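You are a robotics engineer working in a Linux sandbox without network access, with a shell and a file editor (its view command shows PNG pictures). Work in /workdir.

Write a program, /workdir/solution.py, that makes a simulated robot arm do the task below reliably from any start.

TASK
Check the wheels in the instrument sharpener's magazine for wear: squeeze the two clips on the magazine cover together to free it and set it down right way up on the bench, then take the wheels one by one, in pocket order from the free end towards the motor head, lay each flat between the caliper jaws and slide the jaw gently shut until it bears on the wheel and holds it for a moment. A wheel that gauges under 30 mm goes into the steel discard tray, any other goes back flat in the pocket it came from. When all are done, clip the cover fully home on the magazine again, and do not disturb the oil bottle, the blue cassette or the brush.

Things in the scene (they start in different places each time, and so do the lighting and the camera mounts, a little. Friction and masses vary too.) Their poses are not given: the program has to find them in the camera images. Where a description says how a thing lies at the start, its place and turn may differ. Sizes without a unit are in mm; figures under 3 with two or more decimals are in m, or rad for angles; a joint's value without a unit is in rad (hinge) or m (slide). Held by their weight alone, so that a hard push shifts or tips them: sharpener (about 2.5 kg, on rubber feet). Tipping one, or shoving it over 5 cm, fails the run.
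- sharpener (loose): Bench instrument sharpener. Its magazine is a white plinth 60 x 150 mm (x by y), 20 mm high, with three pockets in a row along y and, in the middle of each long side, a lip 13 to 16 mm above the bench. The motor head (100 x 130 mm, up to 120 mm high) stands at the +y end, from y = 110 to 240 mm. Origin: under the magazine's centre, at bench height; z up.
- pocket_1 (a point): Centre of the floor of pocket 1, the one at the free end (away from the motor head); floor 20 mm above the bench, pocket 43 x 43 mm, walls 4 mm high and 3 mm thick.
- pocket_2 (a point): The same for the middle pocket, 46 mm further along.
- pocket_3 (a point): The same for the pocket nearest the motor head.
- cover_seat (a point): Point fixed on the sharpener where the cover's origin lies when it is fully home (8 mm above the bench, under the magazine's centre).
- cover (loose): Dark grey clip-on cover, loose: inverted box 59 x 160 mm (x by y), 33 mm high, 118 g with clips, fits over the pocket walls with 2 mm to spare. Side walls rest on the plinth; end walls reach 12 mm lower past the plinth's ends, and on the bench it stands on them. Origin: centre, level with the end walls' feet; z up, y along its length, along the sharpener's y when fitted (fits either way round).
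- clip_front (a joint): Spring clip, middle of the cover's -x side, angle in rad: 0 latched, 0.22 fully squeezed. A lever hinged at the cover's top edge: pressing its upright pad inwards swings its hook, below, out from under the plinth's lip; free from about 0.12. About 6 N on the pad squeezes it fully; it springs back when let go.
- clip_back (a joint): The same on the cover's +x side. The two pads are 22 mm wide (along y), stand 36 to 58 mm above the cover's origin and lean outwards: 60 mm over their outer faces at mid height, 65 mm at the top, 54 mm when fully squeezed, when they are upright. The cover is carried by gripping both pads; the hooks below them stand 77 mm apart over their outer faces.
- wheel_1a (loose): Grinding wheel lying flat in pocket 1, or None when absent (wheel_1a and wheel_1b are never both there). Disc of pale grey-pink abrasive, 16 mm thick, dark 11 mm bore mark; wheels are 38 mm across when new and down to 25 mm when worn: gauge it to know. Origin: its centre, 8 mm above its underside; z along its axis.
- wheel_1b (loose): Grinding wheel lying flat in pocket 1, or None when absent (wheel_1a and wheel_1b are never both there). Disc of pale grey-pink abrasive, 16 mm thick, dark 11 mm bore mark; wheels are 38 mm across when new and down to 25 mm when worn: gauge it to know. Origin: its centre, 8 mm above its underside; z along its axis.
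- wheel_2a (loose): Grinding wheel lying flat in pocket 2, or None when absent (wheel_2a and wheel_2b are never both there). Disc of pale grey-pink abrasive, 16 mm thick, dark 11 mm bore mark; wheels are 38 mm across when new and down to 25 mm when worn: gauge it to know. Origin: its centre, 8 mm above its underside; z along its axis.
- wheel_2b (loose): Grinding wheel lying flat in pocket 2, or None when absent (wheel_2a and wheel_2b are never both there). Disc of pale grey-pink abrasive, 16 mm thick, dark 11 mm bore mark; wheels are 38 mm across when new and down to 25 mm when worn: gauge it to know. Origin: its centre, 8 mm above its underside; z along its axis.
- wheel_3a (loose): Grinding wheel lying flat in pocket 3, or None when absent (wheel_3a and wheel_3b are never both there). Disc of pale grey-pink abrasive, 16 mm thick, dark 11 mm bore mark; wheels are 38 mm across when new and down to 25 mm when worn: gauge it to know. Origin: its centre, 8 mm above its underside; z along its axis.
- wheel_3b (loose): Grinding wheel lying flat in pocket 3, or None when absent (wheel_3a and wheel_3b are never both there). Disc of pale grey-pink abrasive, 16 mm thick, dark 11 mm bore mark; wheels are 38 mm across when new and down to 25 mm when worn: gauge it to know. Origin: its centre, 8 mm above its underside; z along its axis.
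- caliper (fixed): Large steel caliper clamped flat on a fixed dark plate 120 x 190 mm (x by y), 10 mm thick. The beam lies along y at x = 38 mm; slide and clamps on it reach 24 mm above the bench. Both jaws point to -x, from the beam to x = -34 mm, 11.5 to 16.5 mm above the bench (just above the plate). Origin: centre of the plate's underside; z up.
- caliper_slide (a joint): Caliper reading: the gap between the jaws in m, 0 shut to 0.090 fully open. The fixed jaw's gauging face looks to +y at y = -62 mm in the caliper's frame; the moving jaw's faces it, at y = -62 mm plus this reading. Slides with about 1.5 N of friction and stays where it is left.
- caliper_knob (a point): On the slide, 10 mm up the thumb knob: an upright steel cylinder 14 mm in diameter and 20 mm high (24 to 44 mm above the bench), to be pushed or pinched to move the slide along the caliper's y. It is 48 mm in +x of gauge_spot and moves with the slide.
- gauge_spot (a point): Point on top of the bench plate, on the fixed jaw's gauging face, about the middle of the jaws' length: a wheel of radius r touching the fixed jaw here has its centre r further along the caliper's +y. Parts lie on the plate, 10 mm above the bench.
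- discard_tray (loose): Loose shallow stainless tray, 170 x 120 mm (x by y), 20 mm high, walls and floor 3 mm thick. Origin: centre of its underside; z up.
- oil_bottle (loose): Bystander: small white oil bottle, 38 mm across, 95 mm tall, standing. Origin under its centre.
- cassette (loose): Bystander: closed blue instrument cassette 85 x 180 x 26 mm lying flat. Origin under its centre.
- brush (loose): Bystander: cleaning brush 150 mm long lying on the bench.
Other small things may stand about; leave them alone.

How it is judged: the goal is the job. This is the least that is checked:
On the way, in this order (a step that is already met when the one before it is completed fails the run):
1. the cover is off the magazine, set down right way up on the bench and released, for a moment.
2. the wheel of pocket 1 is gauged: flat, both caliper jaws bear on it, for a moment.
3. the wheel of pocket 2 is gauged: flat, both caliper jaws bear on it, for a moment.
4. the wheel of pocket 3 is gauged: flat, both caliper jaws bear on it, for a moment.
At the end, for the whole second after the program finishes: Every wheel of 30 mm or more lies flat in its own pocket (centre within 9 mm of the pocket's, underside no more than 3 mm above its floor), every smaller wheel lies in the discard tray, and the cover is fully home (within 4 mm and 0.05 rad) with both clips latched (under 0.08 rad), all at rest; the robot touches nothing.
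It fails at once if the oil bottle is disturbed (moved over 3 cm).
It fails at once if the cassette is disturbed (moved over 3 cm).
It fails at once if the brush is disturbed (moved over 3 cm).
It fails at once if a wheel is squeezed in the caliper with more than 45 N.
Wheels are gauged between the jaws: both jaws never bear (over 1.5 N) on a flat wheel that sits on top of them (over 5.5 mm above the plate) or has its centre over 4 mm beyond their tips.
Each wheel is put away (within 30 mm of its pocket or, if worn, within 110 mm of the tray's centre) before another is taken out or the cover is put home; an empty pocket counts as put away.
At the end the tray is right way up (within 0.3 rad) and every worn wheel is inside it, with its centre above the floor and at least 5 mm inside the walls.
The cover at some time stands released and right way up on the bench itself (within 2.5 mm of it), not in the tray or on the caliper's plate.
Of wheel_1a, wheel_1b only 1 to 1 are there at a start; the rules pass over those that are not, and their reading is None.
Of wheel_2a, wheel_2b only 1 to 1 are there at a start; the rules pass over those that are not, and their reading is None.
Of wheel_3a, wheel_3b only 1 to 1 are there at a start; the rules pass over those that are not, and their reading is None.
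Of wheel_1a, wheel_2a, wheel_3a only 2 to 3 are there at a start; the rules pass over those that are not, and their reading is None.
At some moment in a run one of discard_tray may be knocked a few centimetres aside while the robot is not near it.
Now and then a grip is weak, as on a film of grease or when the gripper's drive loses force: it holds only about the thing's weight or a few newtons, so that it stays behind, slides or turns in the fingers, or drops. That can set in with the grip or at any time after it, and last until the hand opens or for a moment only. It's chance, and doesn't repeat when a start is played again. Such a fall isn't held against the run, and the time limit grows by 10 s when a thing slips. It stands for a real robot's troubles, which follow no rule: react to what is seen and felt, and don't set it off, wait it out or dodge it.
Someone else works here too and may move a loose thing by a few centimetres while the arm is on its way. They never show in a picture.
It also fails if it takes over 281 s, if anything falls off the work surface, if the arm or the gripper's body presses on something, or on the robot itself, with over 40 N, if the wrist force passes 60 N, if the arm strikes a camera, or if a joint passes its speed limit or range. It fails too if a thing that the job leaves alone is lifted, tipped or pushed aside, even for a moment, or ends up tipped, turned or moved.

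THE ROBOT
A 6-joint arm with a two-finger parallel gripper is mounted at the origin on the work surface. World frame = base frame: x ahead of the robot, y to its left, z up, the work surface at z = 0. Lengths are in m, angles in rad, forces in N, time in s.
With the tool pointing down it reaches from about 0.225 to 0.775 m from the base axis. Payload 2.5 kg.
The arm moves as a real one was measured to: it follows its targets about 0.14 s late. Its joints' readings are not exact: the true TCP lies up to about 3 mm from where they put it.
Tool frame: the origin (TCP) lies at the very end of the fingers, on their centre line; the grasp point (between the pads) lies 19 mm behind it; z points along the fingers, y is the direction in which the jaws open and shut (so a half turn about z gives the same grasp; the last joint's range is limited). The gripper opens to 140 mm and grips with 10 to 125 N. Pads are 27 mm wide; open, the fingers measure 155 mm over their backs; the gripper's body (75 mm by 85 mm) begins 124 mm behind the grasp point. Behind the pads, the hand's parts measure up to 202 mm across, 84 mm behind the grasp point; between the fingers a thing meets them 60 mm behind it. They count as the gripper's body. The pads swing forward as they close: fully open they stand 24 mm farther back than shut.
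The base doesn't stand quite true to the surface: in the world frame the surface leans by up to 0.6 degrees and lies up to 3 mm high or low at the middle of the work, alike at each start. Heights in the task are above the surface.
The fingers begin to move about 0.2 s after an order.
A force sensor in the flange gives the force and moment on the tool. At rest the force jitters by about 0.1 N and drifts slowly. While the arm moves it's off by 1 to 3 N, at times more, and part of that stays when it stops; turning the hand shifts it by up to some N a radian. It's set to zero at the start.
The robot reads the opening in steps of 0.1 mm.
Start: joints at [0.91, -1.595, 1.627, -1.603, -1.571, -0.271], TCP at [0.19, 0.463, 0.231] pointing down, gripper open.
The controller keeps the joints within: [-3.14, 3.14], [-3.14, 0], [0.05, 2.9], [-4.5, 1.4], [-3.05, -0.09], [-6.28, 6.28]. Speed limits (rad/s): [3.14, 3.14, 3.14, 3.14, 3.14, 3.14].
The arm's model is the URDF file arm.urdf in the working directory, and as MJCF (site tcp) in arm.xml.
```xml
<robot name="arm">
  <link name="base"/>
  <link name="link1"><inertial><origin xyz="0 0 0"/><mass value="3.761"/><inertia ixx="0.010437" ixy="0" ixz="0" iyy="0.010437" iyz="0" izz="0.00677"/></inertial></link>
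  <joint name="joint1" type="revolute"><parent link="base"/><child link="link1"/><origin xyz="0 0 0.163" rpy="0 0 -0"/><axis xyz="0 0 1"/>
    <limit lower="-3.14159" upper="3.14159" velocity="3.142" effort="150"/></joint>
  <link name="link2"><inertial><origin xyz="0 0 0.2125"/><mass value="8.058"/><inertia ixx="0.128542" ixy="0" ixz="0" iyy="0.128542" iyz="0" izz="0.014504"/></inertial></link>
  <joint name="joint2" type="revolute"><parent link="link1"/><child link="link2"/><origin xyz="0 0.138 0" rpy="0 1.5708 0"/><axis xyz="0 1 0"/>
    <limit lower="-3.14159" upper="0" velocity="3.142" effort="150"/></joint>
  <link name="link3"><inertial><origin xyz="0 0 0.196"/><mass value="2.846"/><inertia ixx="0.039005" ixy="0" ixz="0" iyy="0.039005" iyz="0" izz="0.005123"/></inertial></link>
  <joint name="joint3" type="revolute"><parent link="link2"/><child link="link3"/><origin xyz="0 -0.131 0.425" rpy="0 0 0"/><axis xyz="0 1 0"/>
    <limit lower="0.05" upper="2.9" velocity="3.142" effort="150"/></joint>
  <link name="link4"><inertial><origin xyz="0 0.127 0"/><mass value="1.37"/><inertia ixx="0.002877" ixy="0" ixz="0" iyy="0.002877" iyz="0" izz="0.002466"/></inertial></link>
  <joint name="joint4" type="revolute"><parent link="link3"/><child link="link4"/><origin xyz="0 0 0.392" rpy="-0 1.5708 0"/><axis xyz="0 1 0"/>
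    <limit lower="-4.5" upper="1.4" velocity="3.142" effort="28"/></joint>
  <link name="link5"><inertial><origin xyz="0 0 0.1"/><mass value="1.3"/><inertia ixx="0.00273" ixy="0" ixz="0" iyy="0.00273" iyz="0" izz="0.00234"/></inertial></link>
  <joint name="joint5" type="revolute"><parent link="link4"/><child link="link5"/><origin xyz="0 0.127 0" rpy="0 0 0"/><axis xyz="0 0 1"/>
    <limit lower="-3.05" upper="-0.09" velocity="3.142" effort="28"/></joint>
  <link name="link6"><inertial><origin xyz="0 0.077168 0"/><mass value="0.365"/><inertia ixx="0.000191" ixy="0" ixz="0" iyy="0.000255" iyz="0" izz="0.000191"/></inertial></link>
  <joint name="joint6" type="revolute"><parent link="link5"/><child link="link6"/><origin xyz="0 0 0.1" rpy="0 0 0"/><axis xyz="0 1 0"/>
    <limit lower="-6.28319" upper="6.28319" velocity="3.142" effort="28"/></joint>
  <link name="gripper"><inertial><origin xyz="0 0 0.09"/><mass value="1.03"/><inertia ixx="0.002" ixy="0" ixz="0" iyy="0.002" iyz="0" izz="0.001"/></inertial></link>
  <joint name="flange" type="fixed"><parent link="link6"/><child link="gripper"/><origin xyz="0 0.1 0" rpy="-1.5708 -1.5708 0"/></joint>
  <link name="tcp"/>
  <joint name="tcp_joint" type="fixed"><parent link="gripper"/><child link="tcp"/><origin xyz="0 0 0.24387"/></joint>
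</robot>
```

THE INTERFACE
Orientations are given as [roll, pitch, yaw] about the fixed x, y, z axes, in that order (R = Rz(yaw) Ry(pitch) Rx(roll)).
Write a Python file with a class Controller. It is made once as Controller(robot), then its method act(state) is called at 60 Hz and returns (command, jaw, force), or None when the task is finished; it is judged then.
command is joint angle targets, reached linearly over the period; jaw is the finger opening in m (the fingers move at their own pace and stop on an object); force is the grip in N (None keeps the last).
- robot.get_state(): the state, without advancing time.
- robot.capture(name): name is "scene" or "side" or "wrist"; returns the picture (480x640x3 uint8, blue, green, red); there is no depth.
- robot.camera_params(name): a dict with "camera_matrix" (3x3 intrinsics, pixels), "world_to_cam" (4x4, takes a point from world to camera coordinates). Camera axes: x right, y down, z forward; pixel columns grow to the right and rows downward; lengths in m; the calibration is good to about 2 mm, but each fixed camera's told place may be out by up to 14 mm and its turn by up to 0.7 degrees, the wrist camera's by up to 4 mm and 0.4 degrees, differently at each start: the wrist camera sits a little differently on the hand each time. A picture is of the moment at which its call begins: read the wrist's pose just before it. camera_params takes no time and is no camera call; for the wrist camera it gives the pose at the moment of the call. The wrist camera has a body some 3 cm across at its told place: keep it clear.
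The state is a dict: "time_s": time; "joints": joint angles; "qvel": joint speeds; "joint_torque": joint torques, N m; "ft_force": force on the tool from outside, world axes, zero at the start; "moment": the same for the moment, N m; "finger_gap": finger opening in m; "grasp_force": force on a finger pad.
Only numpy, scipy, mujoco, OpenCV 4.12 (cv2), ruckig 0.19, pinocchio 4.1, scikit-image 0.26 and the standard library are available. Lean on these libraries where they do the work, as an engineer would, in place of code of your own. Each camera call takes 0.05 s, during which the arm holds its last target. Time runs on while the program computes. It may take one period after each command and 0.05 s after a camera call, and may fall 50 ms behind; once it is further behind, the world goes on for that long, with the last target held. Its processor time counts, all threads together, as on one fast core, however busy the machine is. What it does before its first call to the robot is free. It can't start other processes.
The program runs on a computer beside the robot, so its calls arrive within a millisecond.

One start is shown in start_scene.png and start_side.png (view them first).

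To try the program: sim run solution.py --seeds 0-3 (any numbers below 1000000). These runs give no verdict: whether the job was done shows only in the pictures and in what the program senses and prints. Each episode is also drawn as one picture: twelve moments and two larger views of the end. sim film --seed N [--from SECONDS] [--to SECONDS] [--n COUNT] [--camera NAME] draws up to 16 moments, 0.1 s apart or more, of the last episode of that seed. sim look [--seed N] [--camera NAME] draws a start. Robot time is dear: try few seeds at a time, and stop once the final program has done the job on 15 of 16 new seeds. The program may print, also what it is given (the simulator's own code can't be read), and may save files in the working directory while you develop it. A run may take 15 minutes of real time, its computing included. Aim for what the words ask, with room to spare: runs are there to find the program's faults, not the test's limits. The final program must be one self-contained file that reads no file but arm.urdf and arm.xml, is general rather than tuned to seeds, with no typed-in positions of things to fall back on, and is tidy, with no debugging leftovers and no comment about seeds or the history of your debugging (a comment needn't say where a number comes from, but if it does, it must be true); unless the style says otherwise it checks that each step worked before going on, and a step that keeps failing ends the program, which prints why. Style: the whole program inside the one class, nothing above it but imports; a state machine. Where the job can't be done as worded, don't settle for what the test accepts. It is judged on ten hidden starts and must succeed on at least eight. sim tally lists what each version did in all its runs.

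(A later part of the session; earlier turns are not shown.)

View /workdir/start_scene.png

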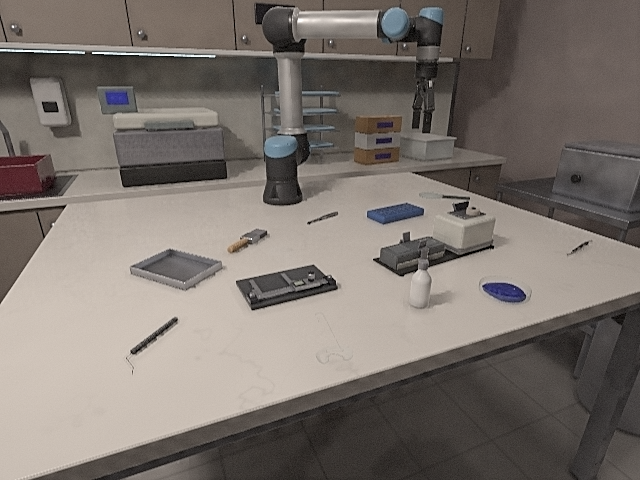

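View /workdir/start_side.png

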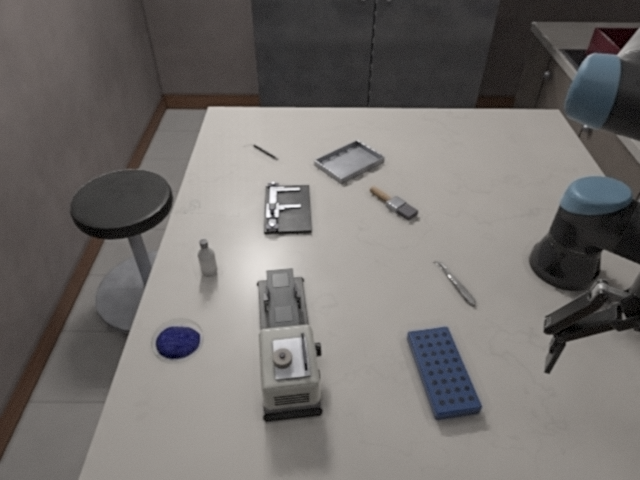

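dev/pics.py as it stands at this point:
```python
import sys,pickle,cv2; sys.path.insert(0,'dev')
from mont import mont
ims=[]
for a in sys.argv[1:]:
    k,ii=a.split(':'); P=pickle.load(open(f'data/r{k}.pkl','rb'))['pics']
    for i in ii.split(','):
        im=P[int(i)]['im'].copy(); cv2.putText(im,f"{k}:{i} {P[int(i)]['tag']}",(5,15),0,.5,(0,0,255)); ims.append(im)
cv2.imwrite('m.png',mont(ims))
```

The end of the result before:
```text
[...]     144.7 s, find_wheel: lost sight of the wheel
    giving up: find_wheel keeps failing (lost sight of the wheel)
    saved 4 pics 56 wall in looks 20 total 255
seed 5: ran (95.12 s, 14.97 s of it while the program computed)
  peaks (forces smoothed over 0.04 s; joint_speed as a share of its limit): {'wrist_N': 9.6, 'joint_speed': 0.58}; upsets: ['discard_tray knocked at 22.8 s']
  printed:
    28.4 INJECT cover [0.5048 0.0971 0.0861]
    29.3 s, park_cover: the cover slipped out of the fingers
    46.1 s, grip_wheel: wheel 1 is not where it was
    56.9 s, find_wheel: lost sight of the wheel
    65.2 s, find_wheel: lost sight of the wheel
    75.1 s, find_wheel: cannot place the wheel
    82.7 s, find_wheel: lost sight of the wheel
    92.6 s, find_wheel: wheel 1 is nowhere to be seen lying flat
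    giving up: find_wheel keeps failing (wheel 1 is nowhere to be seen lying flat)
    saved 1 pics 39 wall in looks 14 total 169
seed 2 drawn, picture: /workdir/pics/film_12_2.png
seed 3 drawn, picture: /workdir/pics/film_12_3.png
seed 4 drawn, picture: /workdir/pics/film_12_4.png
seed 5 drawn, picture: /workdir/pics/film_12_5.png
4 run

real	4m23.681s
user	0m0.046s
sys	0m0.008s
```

```bash
cd /workdir; grep -v "fit tray 0.00" data/r1.txt | sed -n '/grip_cover/,$p' | head -70 | cut -c1-150; for k in 2 3 4; do echo; echo == $k; grep -E ">>|!!|pic|INJ" data/r$k.txt | tr '\n' ';' | sed 's/  */ /g' | tail -c 1100; done; python3 dev/pics.py 1:14,15,16,17 2:27,28,29 3:32,33,34,35,36
```

View /workdir/m.png

```text
20.5 >> grip_cover 0
22.9   pic 9
22.9     fit cover 0.83 [ 0.6268  0.1095  0.0083 -0.0012  0.0053 -0.0963  0.    ] d [-2.6576  0.51    0.868 ] 
24.9   touch False left 0.04 [0.627  0.1095 0.0469] gf 0.0
26.9   touch False left 0.20 [0.627  0.1095 0.0616] gf 29.9
26.9 >> park_cover 0
28.4 INJECT [0.5048 0.0971 0.0861]
29.3 >> find_cover 0
31.6   pic 10
32.8   pic 11
32.8     fit cover 0.93 [ 0.5176  0.0932 -0.0007 -0.0153 -0.0215 -0.0975  0.    ] d [-0.6105  0.1845 -0.8645] 
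32.8     fit cover 0.28 [ 0.5308  0.0886  0.0032 -0.1057 -0.0987 -0.2733  0.    ] d [ 0.6064 -1.4959  2.9543] 
32.8     fit cover 0.31 [ 0.5204  0.107  -0.0014 -0.0118 -0.0695 -0.0977  0.    ] d [-0.8452  1.9935 -1.6161] 
32.8     fit cover 0.23 [ 0.5194  0.0918  0.0027 -0.0495 -0.2632 -0.1829  0.    ] d [13.1813 -4.2639  2.5029] 
32.8     fit cover 0.93 [ 0.5176  0.0932 -0.0007 -0.0152 -0.0222 -0.0975  0.    ] d [ -0.5899   0.1834 -14.8576] 
32.8     fit cover 0.25 [ 0.5262  0.1     0.0246 -0.2873 -0.2494 -0.0131  0.    ] d [ 4.9859 -5.0061 10.3854] 
32.8     fit cover 0.19 [ 0.535   0.0869  0.0095 -0.1214 -0.2015 -0.243   0.    ] d [ 4.839  -3.1869 -4.685 ] 
32.8     fit cover 0.31 [ 0.5186  0.0867  0.0328  0.1681  0.0211 -0.0842  0.    ] d [-2.5737  5.6432 18.575 ] 
32.8     fit cover 0.40 [ 0.5218  0.0934  0.0043  0.0075 -0.1498 -0.101   0.    ] d [  0.5875  -2.6614 -23.853 ] 
32.8     fit cover 0.23 [ 0.5268  0.086   0.0335  0.1963 -0.3127 -0.1631  0.    ] d [8.6416 1.9966 5.3161] 
32.8     fit cover 0.26 [ 0.5284  0.1053  0.0357 -0.009  -0.3102 -0.0951  0.    ] d [ 7.1977 -5.7843  7.5236] 
32.8     fit cover 0.24 [ 0.5369  0.0877  0.0228 -0.1179 -0.1293 -0.142   0.    ] d [ 3.6488 -2.3641 -5.399 ] 
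32.8 >> grip_cover 0
35.7   pic 12
35.7     fit cover 0.82 [ 0.5175  0.0931  0.0005 -0.0153 -0.0215 -0.0954  0.    ] d [-0.0745 -0.1255  1.1941] 
37.6   touch False left 0.09 [0.5167 0.0938 0.0391] gf 0.0
39.6   touch False left 0.17 [0.5164 0.094  0.0539] gf 29.9
39.6 >> park_cover 0
40.6   pic 13
40.6     fit held 0.92 [ 0.4937  0.0973  0.0179  0.0249  0.0055 -0.0993  0.    ] d [-0.3228  1.2889 -2.2484] 
40.6     fit held 0.94 [ 0.4937  0.0975  0.0175  0.0272  0.0055 -0.0995  0.    ] d [-0.3114  1.4695  5.4318] 
40.6     fit held 0.65 [ 0.4937  0.0987  0.0169 -0.0037  0.0055 -0.095   0.    ] d [-0.3308  2.7017  0.8249] 
40.6     fit held 0.94 [ 0.4937  0.0975  0.0176  0.0276  0.0055 -0.0995  0.    ] d [-0.3272  1.4566  1.4716] 
42.9   touch True left 6.52 [0.4952 0.0957 0.0409] gf 30.1
42.9   release gap 51.6 gf 30.13
44.5   pic 14
44.5     fit cover 0.93 [ 0.4937  0.0966 -0.0019  0.0255 -0.0056 -0.0968  0.    ] d [-0.3114  0.5767 -2.1307] 
44.5 >> grip_wheel 0
46.1   pic 15
46.1 !! wheel 1 is not where it was
46.1 >> find_wheel 0
48.1   pic 16
48.1     fit magazine 0.88 [ 0.6273  0.1093  0.0008 -0.0012  0.0053 -0.0974  0.    ] d [ 0.5236 -0.1511  0.4315] 
48.1     fit bore 1.00 [0.6264 0.1095 0.0074 0.     0.     0.     0.    ] d [-0.507  -0.2405  0.    ] 
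48.1     fit bore 1.00 [0.6319 0.1593 0.0074 0.     0.     0.     0.    ] d [0.1442 0.4283 0.    ] 
48.1     fit bore 1.00 [0.3725 0.3301 0.0074 0.     0.     0.     0.    ] d [-0.0618  0.7619  0.    ] 
48.1     fit bore 1.00 [0.4131 0.3217 0.0074 0.     0.     0.     0.    ] d [-0.176   0.7803  0.    ] 
48.1     fit bore 0.70 [0.6344 0.1327 0.0074 0.     0.     0.     0.    ] d [-0.9145  0.1651  0.    ] 
48.1     fit bore 1.00 [0.3898 0.3349 0.0074 0.     0.     0.     0.    ] d [ 0.5202 -0.3681  0.    ] 
48.1     fit bore 0.70 [0.5385 0.0881 0.0074 0.     0.     0.     0.    ] d [0.3371 0.0004 0.    ] 
48.1     fit bore 0.70 [ 0.696  -0.1021  0.0074  0.      0.      0.      0.    ] d [-0.5426 -0.6281  0.    ] 
48.1     fit bore 0.67 [ 0.6993 -0.1425  0.0074  0.      0.      0.      0.    ] d [ 0.4169 -1.3643  0.    ] 
48.1     fit bore 1.00 [0.6273 0.1085 0.0194 0.     0.     0.     0.    ] d [-0.2729  0.2893  0.    ] 
48.1     fit bore 1.00 [0.6326 0.1567 0.0194 0.     0.     0.     0.    ] d [-0.4595 -0.1729  0.    ] 
50.3   pic 17
50.3     fit magazine 0.77 [ 0.6262  0.1098  0.0001 -0.0012  0.0053 -0.0978  0.    ] d [-0.5198  0.3029 -0.211 ] 
50.3     fit magazine 0.77 [ 0.6262  0.1098  0.0001 -0.0012  0.0053 -0.0978  0.    ] d [-0.5198  0.3029 -0.211 ] 
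50.3     fit magazine 0.35 [ 0.6254  0.1012  0.0003 -0.0012  0.0053 -0.0977  0.    ] d [ 0.6451  5.7611 -0.0145] 
50.3     fit magazine 0.42 [ 0.627   0.1183  0.0001 -0.0012  0.0053 -0.0978  0.    ] d [-1.6862 -3.1504 -0.185 ] 
50.3     fit magazine 0.06 [ 0.6235  0.0825  0.0002 -0.0012  0.0053 -0.0983  0.    ] d [ 0.7958 -0.937  -0.1313] 
50.3     fit bore 1.00 [0.632  0.1536 0.0074 0.     0.     0.     0.    ] d [-0.1839 -0.5738  0.    ] 
50.3     fit bore 1.00 [0.6267 0.1043 0.0074 0.     0.     0.     0.    ] d [0.5289 0.4861 0.    ] 
50.3     fit bore 0.80 [0.6612 0.2953 0.0074 0.     0.     0.     0.    ] d [0.1891 0.6629 0.    ] 
50.3     fit bore 1.00 [0.4306 0.2634 0.0074 0.     0.     0.     0.    ] d [-0.0148  0.0003  0.    ] 
50.3     fit bore 1.00 [0.3839 0.291  0.0074 0.     0.     0.     0.    ] d [ 0.1108 -0.0622  0.    ] 
50.3     fit bore 1.00 [0.4244 0.2826 0.0074 0.     0.     0.     0.    ] d [-0.2509 -0.0617  0.    ] 
50.3     fit bore 1.00 [0.3847 0.228  0.0074 0.     0.     0.     0.    ] d [-0.3402  0.5496  0.    ] 
50.3     fit bore 1.00 [0.3727 0.2662 0.0074 0.     0.     0.     0.    ] d [-0.2915  0.3527  0.    ] 
50.3     fit bore 1.00 [0.3959 0.2525 0.0074 0.     0.     0.     0.    ] d [ 0.1001 -0.1135  0.    ] 
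50.3     fit bore 1.00 [0.4003 0.3596 0.0074 0.     0.     0.     0.    ] d [-0.2866  0.1845  0.    ] 

== 2
> open_caliper 0;18.7 pic 7;21.5 pic 8;21.5 >> grip_cover 0;23.8 pic 9;27.7 >> park_cover 0;29.2 INJECT [0.5639 0.1007 0.1697];30.8 >> find_cover 0;33.5 pic 10;34.6 pic 11;34.6 >> grip_cover 0;37.9 pic 12;41.9 >> park_cover 0;44.5 pic 13;47.9 pic 14;47.9 >> grip_wheel 0;49.7 pic 15;51.9 >> lay_wheel 0;53.8 INJECT [ 0.4423 -0.0847 0.0466];55.4 >> gauge 0;57.8 pic 16;59.1 !! the wheel is not between the jaws;59.1 >> grip_wheel 0;61.7 pic 17;63.8 >> lay_wheel 0;67.5 >> gauge 0;70.0 pic 18;75.0 pic 19;77.4 pic 20;77.4 >> grip_wheel 0;80.1 pic 21;82.2 >> discard_wheel 0;83.4 INJECT [ 0.4511 -0.103 0.1184];84.2 >> find_wheel 0;85.9 pic 22;87.7 pic 23;88.9 pic 24;88.9 !! lost sight of the wheel;88.9 >> find_wheel 0;90.0 pic 25;91.6 pic 26;92.7 pic 27;92.7 !! lost sight of the wheel;92.7 >> find_wheel 0;93.9 pic 28;95.6 pic 29;96.7 pic 30;96.7 !! lost sight of the wheel;96.7 >> find_wheel 0;97.9 pic 31;101.1 pic 32;103.5 pic 33;105.8 pic 34;107.9 pic 35;109.0 pic 36;109.0 !! lost sight of the wheel;109.0 >> find_wheel 0;110.2 pic 37;111.9 pic 38;113.0 pic 39;113.0 !! lost sight of the wheel;
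== 3
;58.8 pic 18;58.8 >> grip_wheel 0;60.9 pic 19;63.1 >> lay_wheel 0;66.6 >> gauge 0;69.0 pic 20;73.5 pic 21;75.1 pic 22;75.1 >> grip_wheel 0;77.8 pic 23;80.0 >> return_wheel 0;80.8 INJECT [ 0.507 -0.0901 0.0593];81.8 >> find_wheel 0;83.6 pic 24;85.3 pic 25;86.5 pic 26;86.5 >> grip_wheel 0;88.4 pic 27;90.6 >> return_wheel 0;92.7 pic 28;96.3 pic 29;96.3 >> grip_wheel 1;97.3 pic 30;99.4 >> lay_wheel 1;100.3 INJECT [0.6321 0.146 0.0594];101.4 >> find_wheel 1;103.2 pic 31;104.4 pic 32;105.5 pic 33;105.5 >> grip_wheel 1;107.8 pic 34;107.8 !! wheel 2 is not where it was;107.8 >> find_wheel 1;110.2 pic 35;111.6 pic 36;112.7 pic 37;112.7 >> grip_wheel 1;115.0 pic 38;115.0 !! wheel 2 is not where it was;115.0 >> find_wheel 1;117.3 pic 39;118.6 pic 40;119.7 pic 41;119.7 >> grip_wheel 1;122.1 pic 42;122.1 !! wheel 2 is not where it was;122.1 >> find_wheel 1;124.4 pic 43;125.6 pic 44;126.7 pic 45;126.7 >> grip_wheel 1;129.0 pic 46;129.0 !! wheel 2 is not where it was;129.0 >> find_wheel 1;131.3 pic 47;132.6 pic 48;133.7 pic 49;133.7 >> grip_wheel 1;135.9 pic 50;135.9 !! wheel 2 is not where it was;
== 4
74 0.1348 0.0529];50.5 >> find_wheel 0;52.3 pic 16;53.6 pic 17;54.7 pic 18;54.7 >> grip_wheel 0;57.1 pic 19;59.3 >> lay_wheel 0;63.8 >> gauge 0;66.3 pic 20;71.4 pic 21;73.2 pic 22;73.2 >> grip_wheel 0;76.0 pic 23;78.2 >> discard_wheel 0;79.2 INJECT [ 0.5497 -0.1512 0.0531];80.7 >> find_wheel 0;82.3 pic 24;83.8 pic 25;84.9 pic 26;84.9 >> grip_wheel 0;87.3 pic 27;89.5 >> discard_wheel 0;91.5 pic 28;94.6 >> check_tray 0;96.1 pic 29;96.1 >> grip_wheel 1;99.5 pic 30;99.5 !! wheel 2 is not where it was;99.5 >> find_wheel 1;102.1 pic 31;104.1 pic 32;106.2 pic 33;108.6 pic 34;110.6 pic 35;111.7 pic 36;111.7 !! lost sight of the wheel;111.7 >> find_wheel 1;113.5 pic 37;115.5 pic 38;117.7 pic 39;119.8 pic 40;121.0 pic 41;121.0 !! cannot place the wheel;121.0 >> find_wheel 1;122.7 pic 42;123.7 pic 43;124.8 pic 44;124.8 !! lost sight of the wheel;124.8 >> find_wheel 1;125.8 pic 45;127.7 pic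 46;129.8 pic 47;132.0 pic 48;133.1 pic 49;133.1 !! lost sight of the wheel;133.1 >> find_wheel 1;134.8 pic 50;136.7 pic 51;139.2 pic 52;141.6 pic 53;143.6 pic 54;144.7 pic 55;144.7 !! lost sight of the wheel;
```

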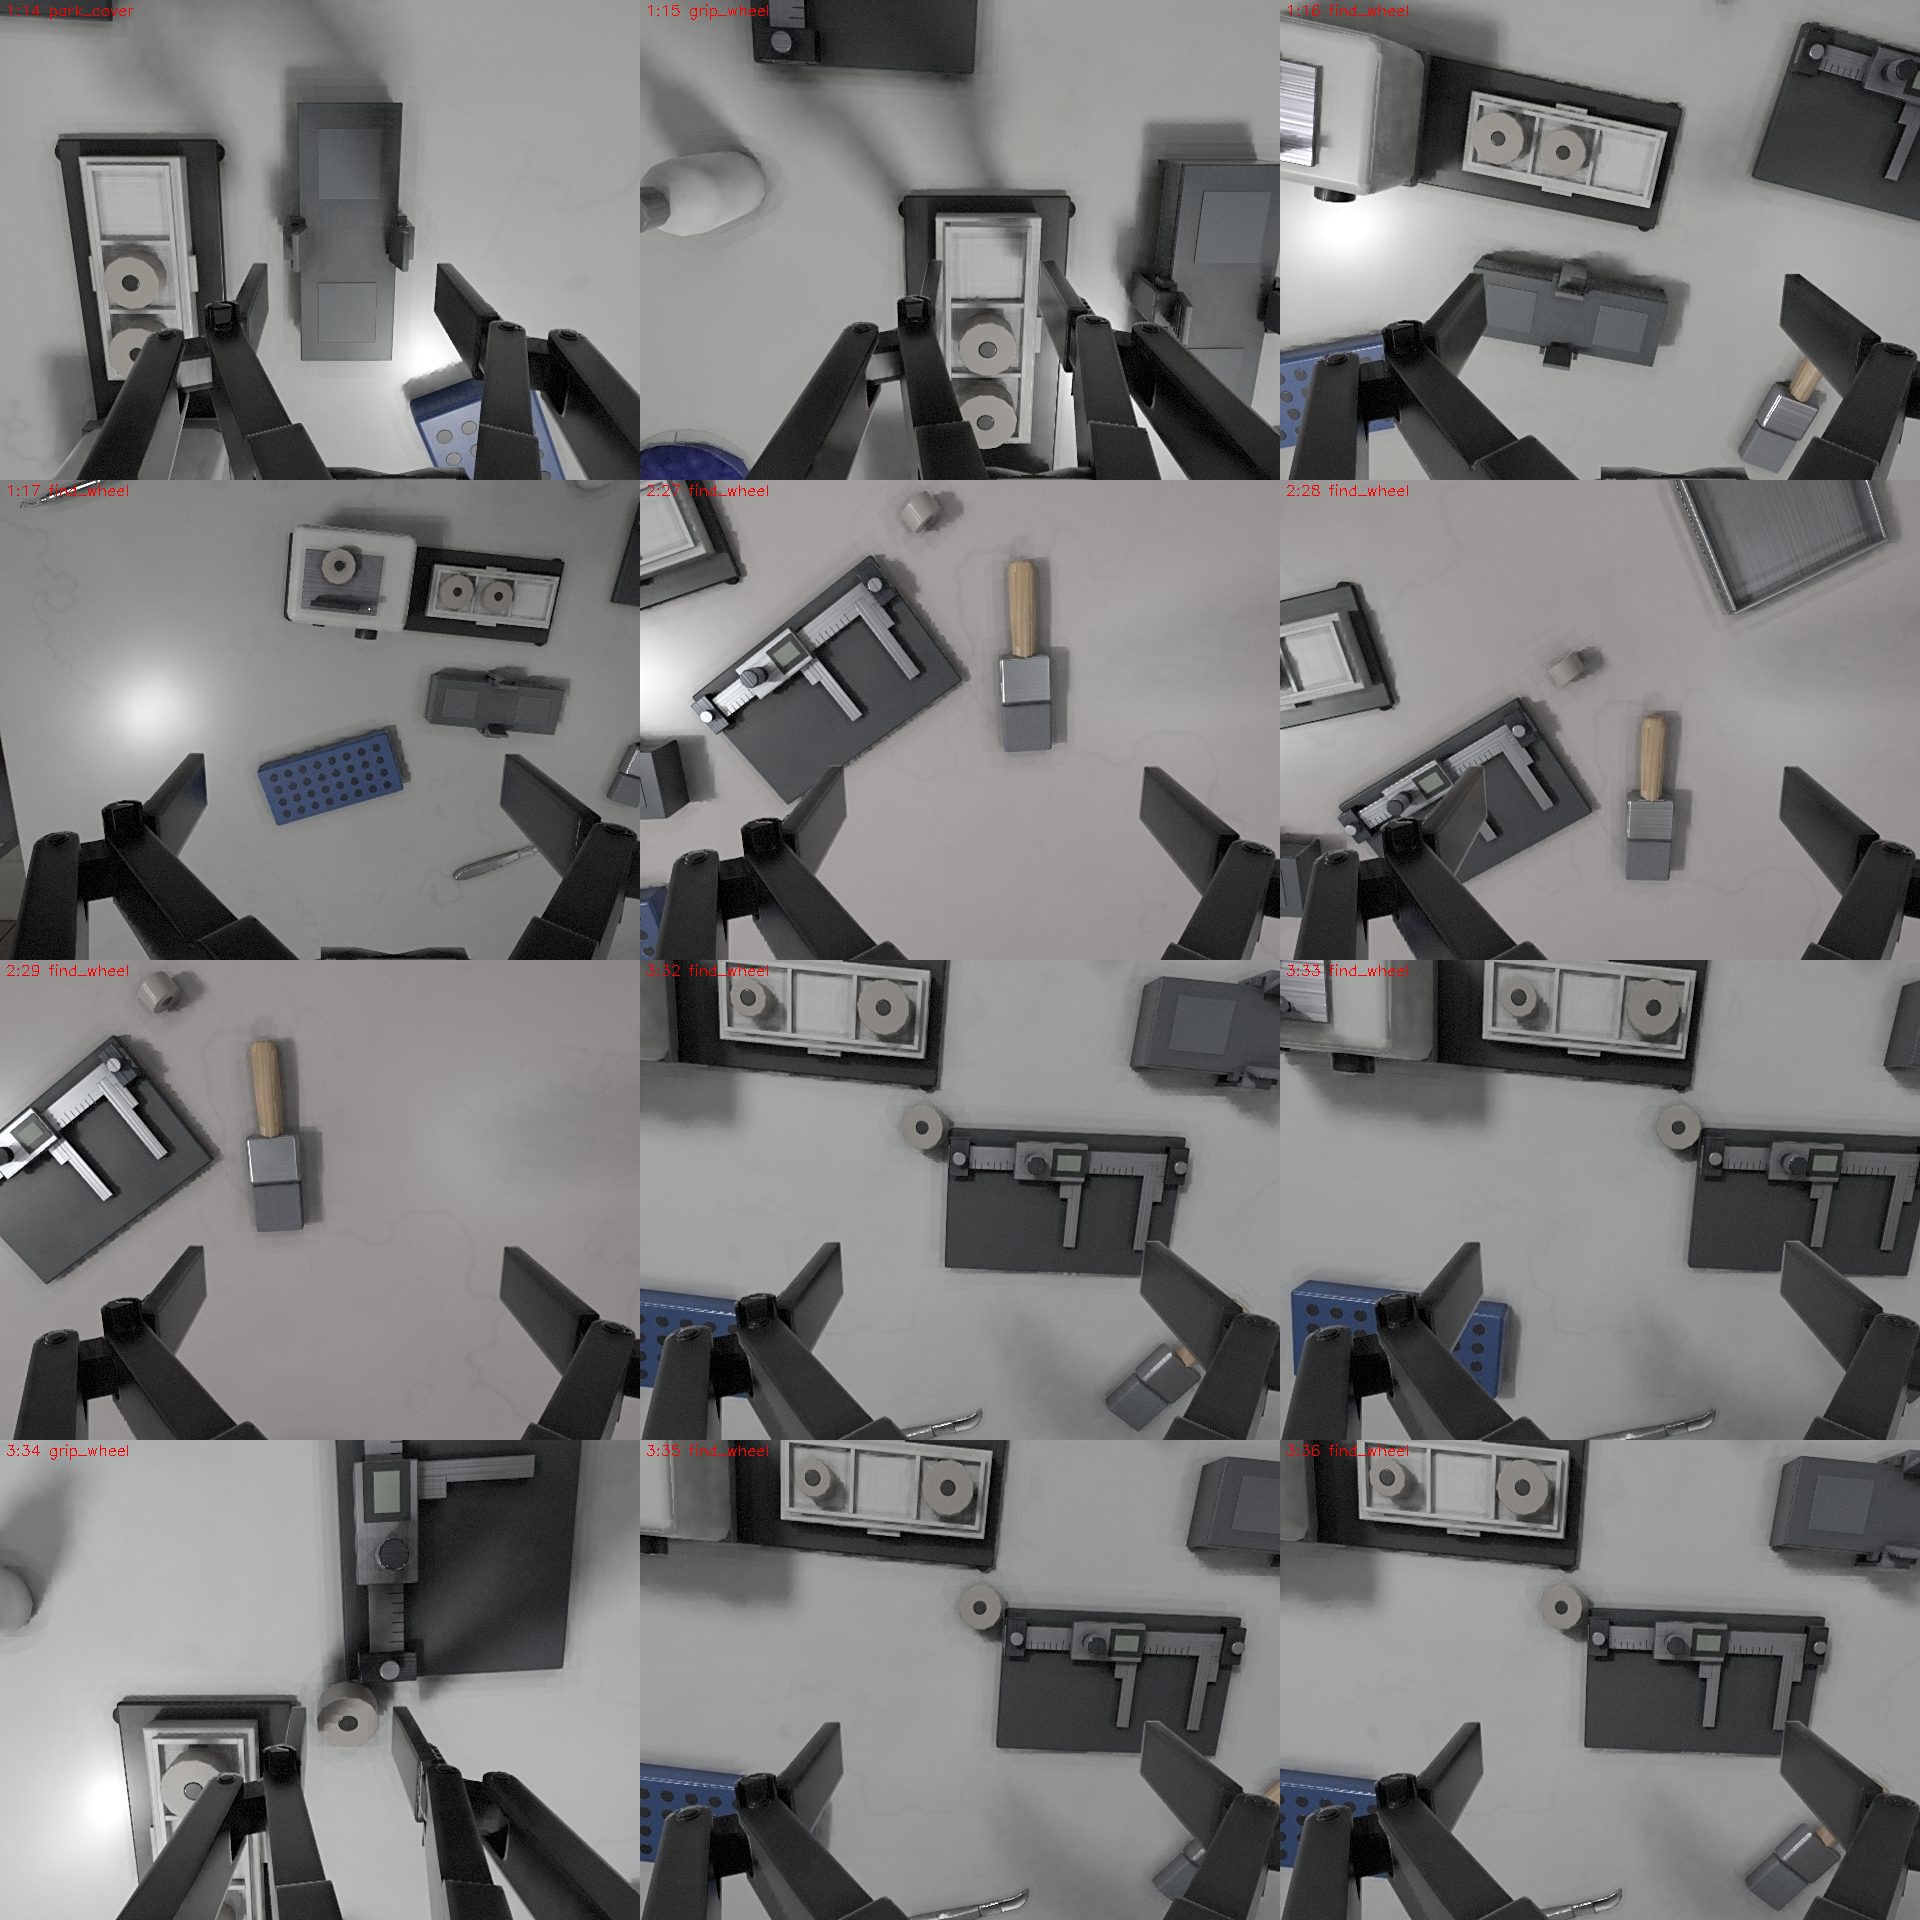

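```bash
cd /workdir; python3 dev/pics.py 1:10,11,12 4:10,13,14,15,16,30,31,33,34; sim film --seed 5 --from 26.5 --to 29.5 --n 12 --camera wrist
```

View /workdir/m.png

```text
picture: /workdir/pics/part_0_5.png
```

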